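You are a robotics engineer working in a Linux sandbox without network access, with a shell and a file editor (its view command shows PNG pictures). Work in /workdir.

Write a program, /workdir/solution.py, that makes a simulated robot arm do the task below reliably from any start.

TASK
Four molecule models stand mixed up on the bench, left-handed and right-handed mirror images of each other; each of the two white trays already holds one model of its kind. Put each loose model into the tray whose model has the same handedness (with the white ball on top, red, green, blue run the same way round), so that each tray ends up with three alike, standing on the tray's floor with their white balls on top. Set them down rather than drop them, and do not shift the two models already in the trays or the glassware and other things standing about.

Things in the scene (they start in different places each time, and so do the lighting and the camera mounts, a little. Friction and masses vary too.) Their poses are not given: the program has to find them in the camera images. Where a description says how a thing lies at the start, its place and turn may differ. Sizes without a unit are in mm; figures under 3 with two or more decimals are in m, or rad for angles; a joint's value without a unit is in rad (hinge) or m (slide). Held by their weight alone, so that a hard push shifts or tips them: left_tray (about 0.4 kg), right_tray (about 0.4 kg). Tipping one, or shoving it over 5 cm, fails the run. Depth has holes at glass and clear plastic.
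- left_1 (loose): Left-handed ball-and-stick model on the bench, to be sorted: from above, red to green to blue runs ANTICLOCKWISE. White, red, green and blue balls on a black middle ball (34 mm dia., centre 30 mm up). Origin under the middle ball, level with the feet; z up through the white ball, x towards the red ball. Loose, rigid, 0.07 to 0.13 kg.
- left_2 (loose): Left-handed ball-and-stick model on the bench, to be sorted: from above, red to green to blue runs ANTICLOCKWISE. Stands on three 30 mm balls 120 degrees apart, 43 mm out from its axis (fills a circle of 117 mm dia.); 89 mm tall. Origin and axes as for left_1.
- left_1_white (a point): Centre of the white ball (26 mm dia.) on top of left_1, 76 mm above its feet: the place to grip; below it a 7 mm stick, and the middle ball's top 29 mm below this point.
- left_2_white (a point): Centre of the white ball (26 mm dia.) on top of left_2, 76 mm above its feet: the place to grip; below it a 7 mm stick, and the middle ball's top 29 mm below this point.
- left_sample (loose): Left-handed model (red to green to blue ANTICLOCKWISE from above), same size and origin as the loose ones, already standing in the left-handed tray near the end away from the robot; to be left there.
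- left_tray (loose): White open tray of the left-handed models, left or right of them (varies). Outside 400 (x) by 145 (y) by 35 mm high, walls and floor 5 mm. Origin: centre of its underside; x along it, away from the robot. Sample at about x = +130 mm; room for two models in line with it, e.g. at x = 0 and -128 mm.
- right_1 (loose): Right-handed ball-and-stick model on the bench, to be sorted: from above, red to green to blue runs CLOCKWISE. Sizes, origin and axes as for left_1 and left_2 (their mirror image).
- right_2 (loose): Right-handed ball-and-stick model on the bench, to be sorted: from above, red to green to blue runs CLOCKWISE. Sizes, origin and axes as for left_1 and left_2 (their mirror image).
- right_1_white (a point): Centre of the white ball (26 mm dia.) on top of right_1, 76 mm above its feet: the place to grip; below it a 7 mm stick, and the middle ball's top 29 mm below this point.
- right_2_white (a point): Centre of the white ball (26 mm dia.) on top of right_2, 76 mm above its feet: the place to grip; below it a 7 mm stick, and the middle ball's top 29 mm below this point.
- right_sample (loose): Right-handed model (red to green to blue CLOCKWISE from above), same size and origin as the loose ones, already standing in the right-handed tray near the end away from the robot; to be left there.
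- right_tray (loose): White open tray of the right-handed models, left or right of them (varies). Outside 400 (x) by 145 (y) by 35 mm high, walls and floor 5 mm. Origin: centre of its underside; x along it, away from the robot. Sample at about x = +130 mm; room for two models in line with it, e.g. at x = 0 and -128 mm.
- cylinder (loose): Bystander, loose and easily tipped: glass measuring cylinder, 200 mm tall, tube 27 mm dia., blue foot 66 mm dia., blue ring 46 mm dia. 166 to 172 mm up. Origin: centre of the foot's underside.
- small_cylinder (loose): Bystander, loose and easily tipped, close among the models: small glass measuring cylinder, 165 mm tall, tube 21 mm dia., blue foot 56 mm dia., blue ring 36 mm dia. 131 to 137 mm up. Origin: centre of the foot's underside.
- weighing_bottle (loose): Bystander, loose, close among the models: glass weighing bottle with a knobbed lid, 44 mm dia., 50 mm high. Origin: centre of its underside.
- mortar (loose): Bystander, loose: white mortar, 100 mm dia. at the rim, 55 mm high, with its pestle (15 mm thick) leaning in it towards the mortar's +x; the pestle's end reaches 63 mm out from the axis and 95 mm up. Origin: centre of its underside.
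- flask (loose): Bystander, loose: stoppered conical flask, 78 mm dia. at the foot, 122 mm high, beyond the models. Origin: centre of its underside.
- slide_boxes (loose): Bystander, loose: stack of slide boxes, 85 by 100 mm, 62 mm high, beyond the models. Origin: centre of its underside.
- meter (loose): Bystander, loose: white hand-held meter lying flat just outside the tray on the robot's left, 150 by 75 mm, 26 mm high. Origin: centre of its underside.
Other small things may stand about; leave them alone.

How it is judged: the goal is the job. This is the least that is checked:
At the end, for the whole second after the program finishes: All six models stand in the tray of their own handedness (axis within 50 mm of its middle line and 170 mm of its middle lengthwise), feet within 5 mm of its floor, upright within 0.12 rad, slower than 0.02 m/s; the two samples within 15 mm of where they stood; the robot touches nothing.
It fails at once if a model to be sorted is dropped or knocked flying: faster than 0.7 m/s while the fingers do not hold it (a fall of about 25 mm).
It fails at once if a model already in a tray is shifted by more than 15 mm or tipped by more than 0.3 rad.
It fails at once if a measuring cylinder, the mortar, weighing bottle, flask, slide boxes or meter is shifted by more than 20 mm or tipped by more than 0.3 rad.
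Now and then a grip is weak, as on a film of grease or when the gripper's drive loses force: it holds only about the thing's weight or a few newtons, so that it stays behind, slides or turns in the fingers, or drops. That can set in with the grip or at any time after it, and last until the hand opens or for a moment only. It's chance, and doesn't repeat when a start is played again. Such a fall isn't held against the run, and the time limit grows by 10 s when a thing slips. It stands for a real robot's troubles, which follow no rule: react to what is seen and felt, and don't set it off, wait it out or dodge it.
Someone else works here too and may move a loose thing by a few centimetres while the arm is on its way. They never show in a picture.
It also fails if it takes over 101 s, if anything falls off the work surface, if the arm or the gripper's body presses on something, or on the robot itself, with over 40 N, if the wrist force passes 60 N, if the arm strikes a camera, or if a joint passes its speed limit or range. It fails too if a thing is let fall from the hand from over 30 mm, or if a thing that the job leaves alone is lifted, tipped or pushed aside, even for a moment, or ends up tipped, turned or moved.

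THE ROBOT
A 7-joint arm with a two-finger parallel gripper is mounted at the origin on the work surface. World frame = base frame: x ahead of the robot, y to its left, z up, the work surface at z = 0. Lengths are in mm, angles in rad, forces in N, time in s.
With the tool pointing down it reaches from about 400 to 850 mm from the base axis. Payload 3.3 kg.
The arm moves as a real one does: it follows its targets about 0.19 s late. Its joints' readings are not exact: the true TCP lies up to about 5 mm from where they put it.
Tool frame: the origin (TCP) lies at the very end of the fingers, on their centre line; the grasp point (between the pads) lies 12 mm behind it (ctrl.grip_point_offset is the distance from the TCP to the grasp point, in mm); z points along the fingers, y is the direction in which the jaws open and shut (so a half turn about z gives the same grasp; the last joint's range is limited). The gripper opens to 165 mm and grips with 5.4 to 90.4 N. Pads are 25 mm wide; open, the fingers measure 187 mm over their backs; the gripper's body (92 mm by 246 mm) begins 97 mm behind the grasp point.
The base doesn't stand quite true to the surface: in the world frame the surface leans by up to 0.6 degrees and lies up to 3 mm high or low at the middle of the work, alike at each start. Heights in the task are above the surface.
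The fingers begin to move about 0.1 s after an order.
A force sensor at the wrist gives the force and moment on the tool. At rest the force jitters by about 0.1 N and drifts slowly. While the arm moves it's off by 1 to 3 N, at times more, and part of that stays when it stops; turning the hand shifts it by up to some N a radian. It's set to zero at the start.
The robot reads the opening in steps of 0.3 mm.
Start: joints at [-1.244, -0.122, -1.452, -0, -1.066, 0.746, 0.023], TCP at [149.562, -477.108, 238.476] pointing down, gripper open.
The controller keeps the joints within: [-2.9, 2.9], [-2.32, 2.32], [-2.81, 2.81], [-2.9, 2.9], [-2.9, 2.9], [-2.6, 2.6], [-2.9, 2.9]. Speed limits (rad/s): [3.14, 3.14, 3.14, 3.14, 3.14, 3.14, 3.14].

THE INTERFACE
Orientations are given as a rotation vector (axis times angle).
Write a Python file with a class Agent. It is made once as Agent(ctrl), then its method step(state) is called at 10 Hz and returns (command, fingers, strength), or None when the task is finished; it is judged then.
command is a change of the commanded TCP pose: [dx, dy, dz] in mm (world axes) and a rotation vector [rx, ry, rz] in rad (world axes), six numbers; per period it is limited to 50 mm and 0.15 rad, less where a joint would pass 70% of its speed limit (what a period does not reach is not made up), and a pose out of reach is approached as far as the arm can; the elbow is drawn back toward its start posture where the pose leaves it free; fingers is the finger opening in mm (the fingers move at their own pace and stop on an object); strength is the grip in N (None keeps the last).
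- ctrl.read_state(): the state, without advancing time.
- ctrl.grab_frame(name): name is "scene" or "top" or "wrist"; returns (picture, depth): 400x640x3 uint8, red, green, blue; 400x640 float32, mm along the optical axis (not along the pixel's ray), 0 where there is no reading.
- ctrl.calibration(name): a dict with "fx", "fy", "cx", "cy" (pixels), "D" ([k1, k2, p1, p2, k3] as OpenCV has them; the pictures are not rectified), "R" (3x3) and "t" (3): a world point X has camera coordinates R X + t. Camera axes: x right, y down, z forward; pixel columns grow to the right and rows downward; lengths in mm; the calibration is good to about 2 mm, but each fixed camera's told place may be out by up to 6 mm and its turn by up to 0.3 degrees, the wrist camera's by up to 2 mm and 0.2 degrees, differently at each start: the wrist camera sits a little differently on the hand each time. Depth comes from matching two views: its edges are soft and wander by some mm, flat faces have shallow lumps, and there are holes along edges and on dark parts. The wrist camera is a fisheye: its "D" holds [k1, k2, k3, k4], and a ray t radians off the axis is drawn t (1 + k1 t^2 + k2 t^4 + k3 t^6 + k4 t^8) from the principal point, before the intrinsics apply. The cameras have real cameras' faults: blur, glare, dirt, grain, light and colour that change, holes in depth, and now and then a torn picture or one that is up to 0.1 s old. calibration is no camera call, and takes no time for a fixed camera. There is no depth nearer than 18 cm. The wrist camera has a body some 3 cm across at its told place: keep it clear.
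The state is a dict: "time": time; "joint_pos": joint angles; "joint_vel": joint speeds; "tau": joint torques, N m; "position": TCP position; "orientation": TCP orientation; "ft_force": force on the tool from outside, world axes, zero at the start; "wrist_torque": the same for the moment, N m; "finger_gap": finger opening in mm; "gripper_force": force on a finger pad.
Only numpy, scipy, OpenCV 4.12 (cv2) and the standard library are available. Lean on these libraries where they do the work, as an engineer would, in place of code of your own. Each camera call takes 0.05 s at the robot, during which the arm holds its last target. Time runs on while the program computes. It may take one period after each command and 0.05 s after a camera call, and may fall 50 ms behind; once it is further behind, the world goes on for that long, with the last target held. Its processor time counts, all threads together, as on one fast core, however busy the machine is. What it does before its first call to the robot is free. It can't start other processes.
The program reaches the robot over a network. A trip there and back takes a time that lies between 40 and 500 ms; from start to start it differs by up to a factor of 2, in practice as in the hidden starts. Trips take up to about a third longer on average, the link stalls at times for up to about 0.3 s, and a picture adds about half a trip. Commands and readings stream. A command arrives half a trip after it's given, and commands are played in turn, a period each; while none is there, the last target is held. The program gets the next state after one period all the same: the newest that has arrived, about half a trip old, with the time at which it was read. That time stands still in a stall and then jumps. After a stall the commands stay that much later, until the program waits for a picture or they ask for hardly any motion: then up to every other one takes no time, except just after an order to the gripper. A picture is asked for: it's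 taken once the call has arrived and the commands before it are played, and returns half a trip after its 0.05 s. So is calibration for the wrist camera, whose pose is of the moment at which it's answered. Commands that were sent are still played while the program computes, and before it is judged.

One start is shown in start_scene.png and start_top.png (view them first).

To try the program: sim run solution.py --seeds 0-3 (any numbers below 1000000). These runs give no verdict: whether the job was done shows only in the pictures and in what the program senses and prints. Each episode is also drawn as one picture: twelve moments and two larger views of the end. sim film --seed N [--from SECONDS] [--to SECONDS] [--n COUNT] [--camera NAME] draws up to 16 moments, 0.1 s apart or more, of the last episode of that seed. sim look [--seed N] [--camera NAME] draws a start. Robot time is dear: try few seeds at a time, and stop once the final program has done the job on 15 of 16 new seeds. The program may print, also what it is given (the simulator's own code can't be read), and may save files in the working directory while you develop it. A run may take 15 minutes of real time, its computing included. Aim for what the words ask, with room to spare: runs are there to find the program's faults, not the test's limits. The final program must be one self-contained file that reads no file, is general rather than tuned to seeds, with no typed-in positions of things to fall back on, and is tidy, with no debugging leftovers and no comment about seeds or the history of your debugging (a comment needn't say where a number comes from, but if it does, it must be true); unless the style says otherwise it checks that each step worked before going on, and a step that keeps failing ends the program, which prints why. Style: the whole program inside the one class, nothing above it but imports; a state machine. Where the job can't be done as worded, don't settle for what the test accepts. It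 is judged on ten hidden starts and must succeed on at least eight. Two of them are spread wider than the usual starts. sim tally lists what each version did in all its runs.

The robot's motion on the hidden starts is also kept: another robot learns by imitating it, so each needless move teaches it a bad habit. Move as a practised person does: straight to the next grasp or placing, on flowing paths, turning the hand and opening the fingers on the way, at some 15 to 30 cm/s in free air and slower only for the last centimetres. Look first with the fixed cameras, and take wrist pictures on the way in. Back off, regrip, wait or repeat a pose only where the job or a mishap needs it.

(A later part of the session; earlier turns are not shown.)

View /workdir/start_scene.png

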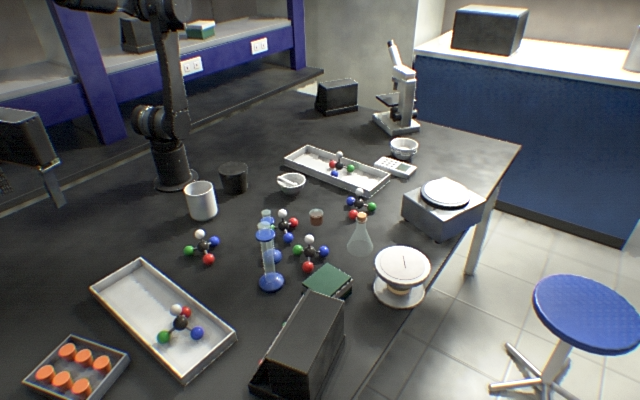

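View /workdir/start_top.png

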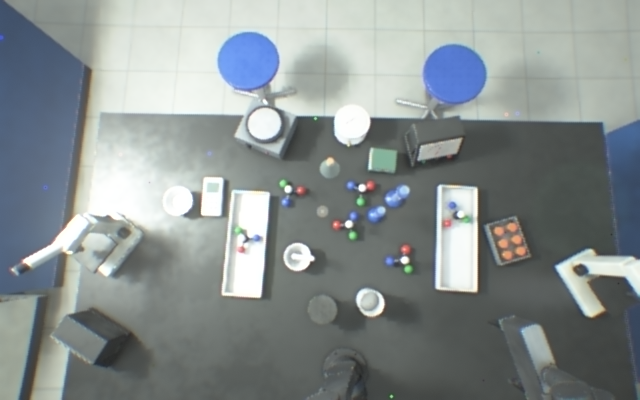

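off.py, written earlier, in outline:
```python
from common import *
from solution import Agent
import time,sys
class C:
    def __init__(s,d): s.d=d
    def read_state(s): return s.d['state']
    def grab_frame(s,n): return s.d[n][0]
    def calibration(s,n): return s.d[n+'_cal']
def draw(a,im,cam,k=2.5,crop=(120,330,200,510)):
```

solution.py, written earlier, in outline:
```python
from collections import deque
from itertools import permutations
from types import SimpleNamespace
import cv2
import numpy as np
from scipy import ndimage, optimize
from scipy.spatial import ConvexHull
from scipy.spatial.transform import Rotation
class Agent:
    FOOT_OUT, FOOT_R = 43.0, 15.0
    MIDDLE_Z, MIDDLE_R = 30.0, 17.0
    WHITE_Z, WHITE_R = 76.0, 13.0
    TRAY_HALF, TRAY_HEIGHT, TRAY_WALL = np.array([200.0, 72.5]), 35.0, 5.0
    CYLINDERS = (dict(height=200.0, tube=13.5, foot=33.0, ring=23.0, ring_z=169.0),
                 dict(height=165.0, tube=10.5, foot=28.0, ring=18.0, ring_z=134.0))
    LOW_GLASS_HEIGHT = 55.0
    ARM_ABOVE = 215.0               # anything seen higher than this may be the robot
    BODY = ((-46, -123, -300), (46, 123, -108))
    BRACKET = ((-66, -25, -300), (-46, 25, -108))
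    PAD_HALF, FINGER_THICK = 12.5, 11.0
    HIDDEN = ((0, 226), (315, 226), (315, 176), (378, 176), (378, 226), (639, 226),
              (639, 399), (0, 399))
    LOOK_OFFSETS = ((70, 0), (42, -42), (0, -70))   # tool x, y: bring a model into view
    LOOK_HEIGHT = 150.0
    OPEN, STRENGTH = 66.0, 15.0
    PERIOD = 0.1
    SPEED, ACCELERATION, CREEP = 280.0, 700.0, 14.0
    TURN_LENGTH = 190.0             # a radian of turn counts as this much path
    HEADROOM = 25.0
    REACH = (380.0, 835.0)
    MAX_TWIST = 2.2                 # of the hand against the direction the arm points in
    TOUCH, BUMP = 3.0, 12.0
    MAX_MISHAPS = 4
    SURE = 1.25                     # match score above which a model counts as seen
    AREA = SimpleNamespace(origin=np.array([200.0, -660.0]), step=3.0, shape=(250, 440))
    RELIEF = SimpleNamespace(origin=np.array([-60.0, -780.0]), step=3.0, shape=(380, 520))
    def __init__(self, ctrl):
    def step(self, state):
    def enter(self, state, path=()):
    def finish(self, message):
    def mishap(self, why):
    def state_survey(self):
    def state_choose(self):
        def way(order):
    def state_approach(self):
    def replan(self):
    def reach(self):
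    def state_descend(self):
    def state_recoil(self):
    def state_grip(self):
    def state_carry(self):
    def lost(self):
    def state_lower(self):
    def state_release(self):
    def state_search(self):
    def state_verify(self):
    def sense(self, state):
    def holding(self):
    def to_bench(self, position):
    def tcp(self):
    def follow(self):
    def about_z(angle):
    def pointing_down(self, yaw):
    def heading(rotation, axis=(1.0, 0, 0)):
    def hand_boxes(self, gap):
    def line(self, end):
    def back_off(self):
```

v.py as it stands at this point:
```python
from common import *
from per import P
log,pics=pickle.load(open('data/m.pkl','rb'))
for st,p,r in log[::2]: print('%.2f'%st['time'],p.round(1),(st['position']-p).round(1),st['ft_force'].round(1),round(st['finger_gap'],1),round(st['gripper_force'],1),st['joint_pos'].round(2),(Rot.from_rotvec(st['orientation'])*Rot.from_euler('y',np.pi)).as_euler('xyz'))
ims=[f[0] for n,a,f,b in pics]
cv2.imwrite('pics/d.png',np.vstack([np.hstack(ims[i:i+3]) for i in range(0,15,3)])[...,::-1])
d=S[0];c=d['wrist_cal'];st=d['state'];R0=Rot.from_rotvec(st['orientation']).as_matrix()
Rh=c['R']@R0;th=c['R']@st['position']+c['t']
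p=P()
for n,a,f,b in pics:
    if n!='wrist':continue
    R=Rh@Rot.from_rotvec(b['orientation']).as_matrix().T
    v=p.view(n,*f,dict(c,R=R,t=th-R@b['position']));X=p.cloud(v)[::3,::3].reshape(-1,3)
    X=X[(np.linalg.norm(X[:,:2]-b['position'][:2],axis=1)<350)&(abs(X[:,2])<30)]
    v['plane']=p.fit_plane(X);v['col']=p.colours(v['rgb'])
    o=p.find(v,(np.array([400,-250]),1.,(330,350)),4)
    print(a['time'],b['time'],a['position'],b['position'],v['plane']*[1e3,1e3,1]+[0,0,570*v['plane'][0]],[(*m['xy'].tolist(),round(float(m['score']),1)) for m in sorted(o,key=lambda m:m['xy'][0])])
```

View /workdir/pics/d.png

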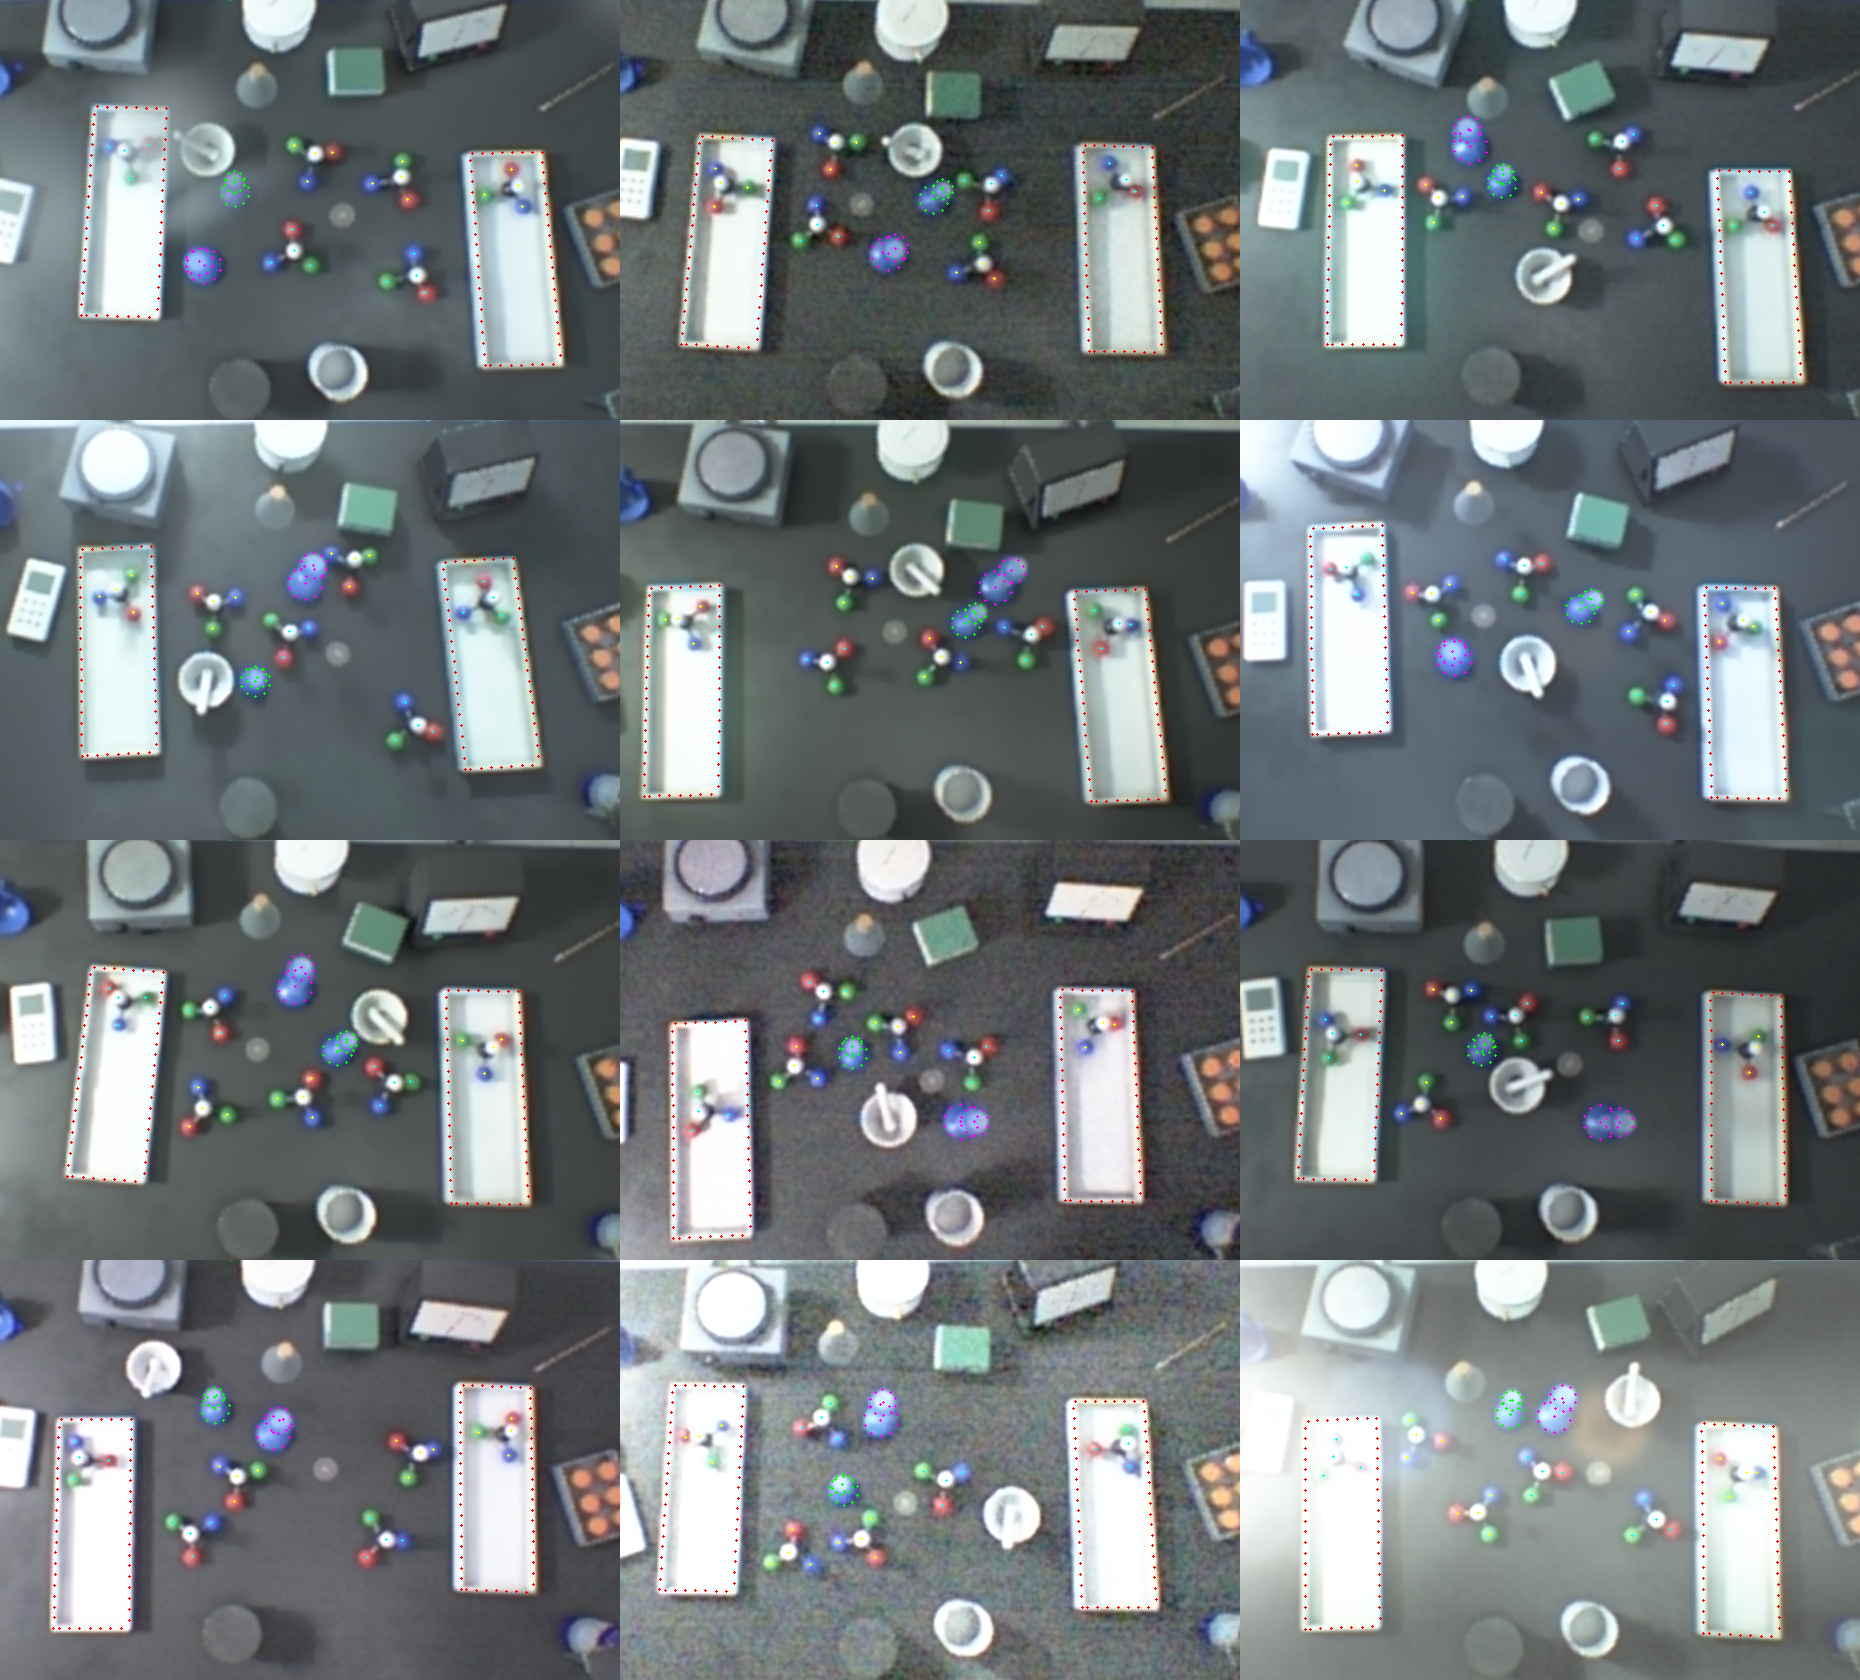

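```bash
cd /workdir; cat > wrap.txt <<'E'

import pickle, time
np.set_printoptions(precision=1,suppress=True,linewidth=170)
class Rec:
    def __init__(s,c): s.c=c; s.grip_point_offset=c.grip_point_offset; s.frames=[]; s.cal={}
    def read_state(s): return s.c.read_state()
    def calibration(s,n): s.cal[n]=s.c.calibration(n); return s.cal[n]
    def grab_frame(s,n):
        f=s.c.grab_frame(n); s.frames.append(dict(name=n,frame=f,state=s.c.read_state())); return f
Base=Agent
class Agent(Base):
    def __init__(s,c): super().__init__(Rec(c)); s.log=[]; s.txt=[]
    def say(s,*a): s.txt.append('%.2f '%s.sensed['time']+' '.join(map(str,a)))
    def enter(s,st,path=()):
        s.say(getattr(st,'__name__','')[6:],len(path),s.to_bench(s.sensed['position']),'F',s.sensed['ft_force'],'gap %.1f'%s.sensed['finger_gap'],'bias',s.bias)
        super().enter(st,path)
    def view(s,cam,*a):
        import copy
        s.ctrl.frames[-1].update(R=cam.R,t=cam.t,at=s.current.__name__,models=[dict(vars(m)) for m in s.models])
        return super().view(cam,*a)
    def refind(s,m,v,r):
        f=super().refind(m,v,r)
        if s.goal is not None: s.say('    refind',[i for i,q in enumerate(s.models) if q is m],r,'W' if v[0].fisheye else 'F',f.pos-m.pos,'%.2f score %.2f'%((f.rot*m.rot.inv()).as_rotvec()[2],f.score))
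        return f
    def step(s,st):
        t=time.process_time()
        try: r=super().step(st)
        except Exception:
            import traceback; print(traceback.format_exc()); r=None
        s.log.append((st,getattr(s.current,'__name__',''),s.goal,r,time.process_time()-t))
        if r is None or st['time']>99:
            n='runs/%d'%(time.time()*100%1e8)
            pickle.dump(dict(log=s.log,frames=s.ctrl.frames,cal=s.ctrl.cal,trays=s.trays,cyl=s.cylinders,clutter=s.clutter,models=s.models,cams={k:(c.R,c.t) for k,c in s.cameras.items()}),open(n+'.pkl','wb'))
            open(n+'.txt','w').write('\n'.join(s.txt)+'\n'); print(n); return None
        return r
E
mkdir -p runs; cat solution.py wrap.txt > dev.py; time sim run dev.py --seeds 0-1; cat runs/*.txt
```

```text
seed 0: ran (36.23 s, 0.65 s of it while the program computed)
  peaks (forces smoothed over 0.04 s; joint_speed as a share of its limit): {'wrist_N': 19.76, 'joint_speed': 0.24}
  printed:
    Done at 34.8 s: three alike in each tray.
    runs/18845161
seed 1: ran (35.04 s, 0.96 s of it while the program computed)
  peaks (forces smoothed over 0.04 s; joint_speed as a share of its limit): {'wrist_N': 15.55, 'joint_speed': 0.35}
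  printed:
    Done at 33.5 s: three alike in each tray.
    runs/18845174
seed 0 drawn, picture: /workdir/pics/film_15_0.png
seed 1 drawn, picture: /workdir/pics/film_15_1.png
2 run
0.91 choose 0 [ 154.1 -472.7  235.5] F [ 0.  -0.1 -0. ] gap 165.3 bias [-3.  -0.8  4.6]
0.91 approach 18 [ 154.1 -472.7  235.5] F [ 0.  -0.1 -0. ] gap 165.3 bias [-3.  -0.8  4.6]
2.90     refind [5] 75 W [ 2. -4.  0.] -0.06 score 1.83
2.90 descend 11 [ 362.1 -249.9  157.7] F [ 0.3  0.1 -0.2] gap 66.0 bias [-1.  -4.7  0.9]
3.99 grip 0 [ 431.5 -228.5   77.5] F [-0.2  0.7 -0.2] gap 66.0 bias [-1.  -4.7  0.9]
4.49 carry 31 [ 432.  -228.7   67.7] F [-0.1 -0.1  0.8] gap 25.1 bias [-1.  -4.7  0.9]
7.76 lower 15 [441.6 296.1 120.1] F [ 0.1  0.5 -2. ] gap 25.1 bias [-1.  -4.7  0.9]
8.97 release 1 [442.5 297.7  71.4] F [ 0.2 -0.6  3.1] gap 25.1 bias [-1.  -4.7  0.9]
9.27 choose 0 [443.9 298.2  70.6] F [1.7 1.1 0.4] gap 43.3 bias [-1.  -4.7  0.9]
9.27 approach 19 [443.9 298.2  70.6] F [1.7 1.1 0.4] gap 43.3 bias [-1.  -4.7  0.9]
11.35     refind [3] 75 W [0. 5. 0.] 0.02 score 1.88
11.35 descend 11 [465.6  58.  156.6] F [-0.3 -0.  -0.4] gap 66.0 bias [-1.   0.3  0.8]
12.45 grip 0 [477.3  -7.6  77. ] F [-0.4  0.1 -0.2] gap 66.0 bias [-1.   0.3  0.8]
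13.05 carry 25 [478.   -6.7  67.6] F [0.3 0.7 2.2] gap 25.1 bias [-1.   0.3  0.8]
15.74 lower 15 [542.8 316.3 118.8] F [ 0.1  0.5 -1.4] gap 25.1 bias [-1.   0.3  0.8]
16.94 release 1 [543.2 318.8  71.4] F [-0.2 -0.1  2.7] gap 25.1 bias [-1.   0.3  0.8]
17.24 choose 0 [544.3 319.5  70.8] F [0.4 0.4 0.7] gap 43.3 bias [-1.   0.3  0.8]
17.24 approach 20 [544.3 319.5  70.8] F [0.4 0.4 0.7] gap 43.3 bias [-1.   0.3  0.8]
19.43     refind [2] 75 W [ 0. -2.  0.] 0.03 score 2.06
19.43 descend 11 [610.1   7.3 154.9] F [-0.4  0.  -0.5] gap 66.0 bias [-1.  -1.7  1.2]
20.52 grip 0 [655.9 -50.9  77.5] F [-0.4 -0.4 -0.3] gap 66.0 bias [-1.  -1.7  1.2]
21.03 carry 25 [655.8 -49.3  67.9] F [-0.6  1.   1.8] gap 25.1 bias [-1.  -1.7  1.2]
23.90 lower 15 [ 474.4 -413.3  117.2] F [-0.3  0.3 -2.1] gap 25.1 bias [-1.  -1.7  1.2]
25.19 release 1 [ 473.5 -413.7   73. ] F [-0.1  2.2  6.3] gap 25.1 bias [-1.  -1.7  1.2]
25.60 choose 0 [ 474.8 -415.2   71.2] F [ 0.2 -0.4 -2.2] gap 32.2 bias [-1.  -1.7  1.2]
25.60 approach 15 [ 474.8 -415.2   71.2] F [ 0.2 -0.4 -2.2] gap 32.2 bias [-1.  -1.7  1.2]
27.47     refind [4] 75 W [-1. -7.  0.] 0.01 score 2.09
27.65     refind [4] 75 W [ 2. -1.  0.] -0.02 score 1.96
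27.82     refind [4] 75 W [ 2. -2.  0.] 0.00 score 1.91
27.82 descend 11 [ 556.  -251.7  153.6] F [-0.6  0.2  0. ] gap 66.0 bias [ 1.  -3.7  0.7]
28.92 grip 0 [ 611.7 -209.4   92.9] F [-0.   0.   0.3] gap 66.0 bias [ 1.  -3.7  0.7]
29.62 carry 19 [ 611.8 -208.7   67.6] F [-0.7  0.2  0.7] gap 25.1 bias [ 1.  -3.7  0.7]
32.04 lower 15 [ 366.  -437.1  115.3] F [-0.1  0.4 -1.1] gap 25.1 bias [ 1.  -3.7  0.7]
33.24 release 1 [ 365.4 -437.6   72.4] F [-0.8  2.6  9. ] gap 25.1 bias [ 1.  -3.7  0.7]
33.53 choose 0 [ 366.6 -439.3   71.6] F [-0.6 -0.   1.5] gap 41.4 bias [ 1.  -3.7  0.7]
33.53 verify 7 [ 366.6 -439.3   71.6] F [-0.6 -0.   1.5] gap 41.4 bias [ 1.  -3.7  0.7]
34.76     refind [2] 20 F [0. 0. 0.] -0.03 score 2.24
34.76     refind [3] 20 F [3. 0. 0.] 0.01 score 2.68
34.76     refind [4] 20 F [0. 3. 0.] 0.03 score 2.57
34.76     refind [5] 20 F [ 0. -5.  0.] 0.03 score 2.45
34.76  0 [ 365.  -437.4  154.4] F [-0.2  0.3  0.3] gap 66.0 bias [ 1.  -3.7  0.7]
1.13 choose 0 [ 150.9 -470.1  245. ] F [-0.1  0.   0. ] gap 165.3 bias [ 0.8 -3.  -4.7]
1.13 approach 17 [ 150.9 -470.1  245. ] F [-0.1  0.   0. ] gap 165.3 bias [ 0.8 -3.  -4.7]
3.08     refind [5] 75 W [ 7. -7.  0.] 0.00 score 2.04
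3.32     refind [5] 75 W [ 8. -6.  0.] 0.00 score 1.99
3.32 descend 11 [ 300.2 -238.4  149. ] F [-0.   0.3  0. ] gap 66.0 bias [ 0.7 -3.  -1.1]
4.46 grip 0 [ 374.2 -220.6   81.2] F [ 0.2  0.1 -0.3] gap 66.0 bias [ 0.7 -3.  -1.1]
5.08 carry 13 [ 374.5 -220.5   67.7] F [-0.1  0.   2.4] gap 25.1 bias [ 0.7 -3.  -1.1]
6.62 lower 15 [ 474.3 -356.3  115.8] F [ 0.3  0.3 -1.7] gap 25.1 bias [ 0.7 -3.  -1.1]
7.82 release 1 [ 478.1 -358.6   72.5] F [-0.8  1.3  7.1] gap 25.1 bias [ 0.7 -3.  -1.1]
8.11 choose 0 [ 479.3 -359.5   71.5] F [ 0.5  0.3 -0.5] gap 34.1 bias [ 0.7 -3.  -1.1]
8.11 approach 17 [ 479.3 -359.5   71.5] F [ 0.5  0.3 -0.5] gap 34.1 bias [ 0.7 -3.  -1.1]
10.06     refind [4] 75 W [ 6. -5.  0.] 0.03 score 2.46
10.28     refind [4] 75 W [ 7. -3.  0.] 0.00 score 2.56
10.28     refind [3] 18 W [4. 0. 0.] -1.14 score 0.00
10.28 descend 11 [ 617.8 -149.9  153.9] F [ 0.4  0.  -0.1] gap 66.0 bias [ 0.7 -3.  -2.5]
11.45 grip 0 [ 686.1 -117.7   81.5] F [ 0.5 -0.1 -0.5] gap 66.0 bias [ 0.7 -3.  -2.5]
12.06 carry 34 [ 685.6 -117.7   67.9] F [0.1 0.1 1.5] gap 25.1 bias [ 0.7 -3.  -2.5]
15.68 lower 15 [417.2 327.4 118.3] F [-0.2  1.1 -1.9] gap 25.1 bias [ 0.7 -3.  -2.5]
16.89 release 1 [416.  328.2  71.7] F [0.4 0.7 1.8] gap 25.1 bias [ 0.7 -3.  -2.5]
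17.18 choose 0 [416.1 328.1  70.7] F [ 0.2  0.6 -1.2] gap 32.2 bias [ 0.7 -3.  -2.5]
17.18 approach 15 [416.1 328.1  70.7] F [ 0.2  0.6 -1.2] gap 32.2 bias [ 0.7 -3.  -2.5]
18.93     refind [2] 75 W [ 4. -2.  0.] 0.00 score 2.47
18.93 descend 11 [535.3 193.1 153.5] F [0.6 0.3 0.2] gap 66.0 bias [ 4.7 -5.  -3.6]
20.07 grip 0 [601.9 154.4  81.1] F [-0.2  0.4 -0.4] gap 66.0 bias [ 4.7 -5.  -3.6]
20.68 carry 15 [601.3 155.6  67.9] F [0.2 1.  2.4] gap 25.1 bias [ 4.7 -5.  -3.6]
22.41 lower 15 [521.  352.4 118.9] F [-0.   0.5 -1.8] gap 25.1 bias [ 4.7 -5.  -3.6]
23.61 release 1 [519.5 354.5  72. ] F [0.2 0.5 3.1] gap 25.1 bias [ 4.7 -5.  -3.6]
23.91 choose 0 [520.  354.8  71.1] F [-0.1  0.5 -0.9] gap 34.1 bias [ 4.7 -5.  -3.6]
23.91 approach 21 [520.  354.8  71.1] F [-0.1  0.5 -0.9] gap 34.1 bias [ 4.7 -5.  -3.6]
26.25     refind [3] 75 W [3. 0. 0.] -0.05 score 2.29
26.25 descend 10 [480.1  21.  152.3] F [ 0.6  0.2 -0.5] gap 66.0 bias [ 7.7 -5.  -0.7]
27.30 grip 0 [541.8  15.2  89.5] F [0.7 0.2 0. ] gap 66.0 bias [ 7.7 -5.  -0.7]
28.00 carry 25 [541.2  14.6  67.8] F [-0.   0.5  2.9] gap 25.1 bias [ 7.7 -5.  -0.7]
30.82 lower 15 [ 372.9 -384.9  118.1] F [ 0.6  0.1 -1.6] gap 25.1 bias [ 7.7 -5.  -0.7]
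31.83 release 1 [ 375.6 -387.3   75.6] F [0.3 0.8 4.6] gap 25.1 bias [ 7.7 -5.  -0.7]
32.14 choose 0 [ 376.4 -388.2   74.2] F [0.4 0.8 0.5] gap 35.6 bias [ 7.7 -5.  -0.7]
32.14 verify 7 [ 376.4 -388.2   74.2] F [0.4 0.8 0.5] gap 35.6 bias [ 7.7 -5.  -0.7]
33.55     refind [2] 20 F [ 1. -3.  0.] 0.01 score 2.64
33.55     refind [3] 20 F [ 5. 10.  0.] 0.04 score 1.41
33.55     refind [4] 20 F [-5.  3.  0.] 0.01 score 2.66
33.55     refind [5] 20 F [-6.  7.  0.] 0.04 score 2.62
33.55  0 [ 374.9 -386.8  157.8] F [0.2 0.9 0.1] gap 66.0 bias [ 7.7 -5.  -0.7]

real	0m50.082s
user	0m0.020s
sys	0m0.012s
```

View /workdir/pics/film_15_1.png

```bash
cd /workdir; cat > w.py <<'E'
import sys,pickle,numpy as np,cv2
from solution import Agent
from off import draw
class C:
    def calibration(s,n): return d['cal'][n]
ims=[]
for f in sys.argv[1:]:
    d=pickle.load(open(f,'rb'));a=Agent(C());cam=a.camera('wrist');a.trays=d['trays'];a.cylinders=d['cyl']
    for fr in d['frames']:
        if fr['name']!='wrist':continue
        cam.R,cam.t=fr['R'],fr['t'];from types import SimpleNamespace as N;a.models=[N(**m) for m in fr['models']]
        im=draw(a,fr['frame'][0],cam,2,(80,250,200,440)).copy();cv2.putText(im,'%.1f'%fr['state']['time'],(5,20),0,.6,(255,120,0),2);ims.append(im)
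while len(ims)%4: ims.append(0*ims[0])
cv2.imwrite('pics/d.png',np.vstack([np.hstack(ims[i:i+4]) for i in range(0,len(ims),4)])[...,::-1])
E
python3 w.py runs/*.pkl
```

View /workdir/pics/d.png

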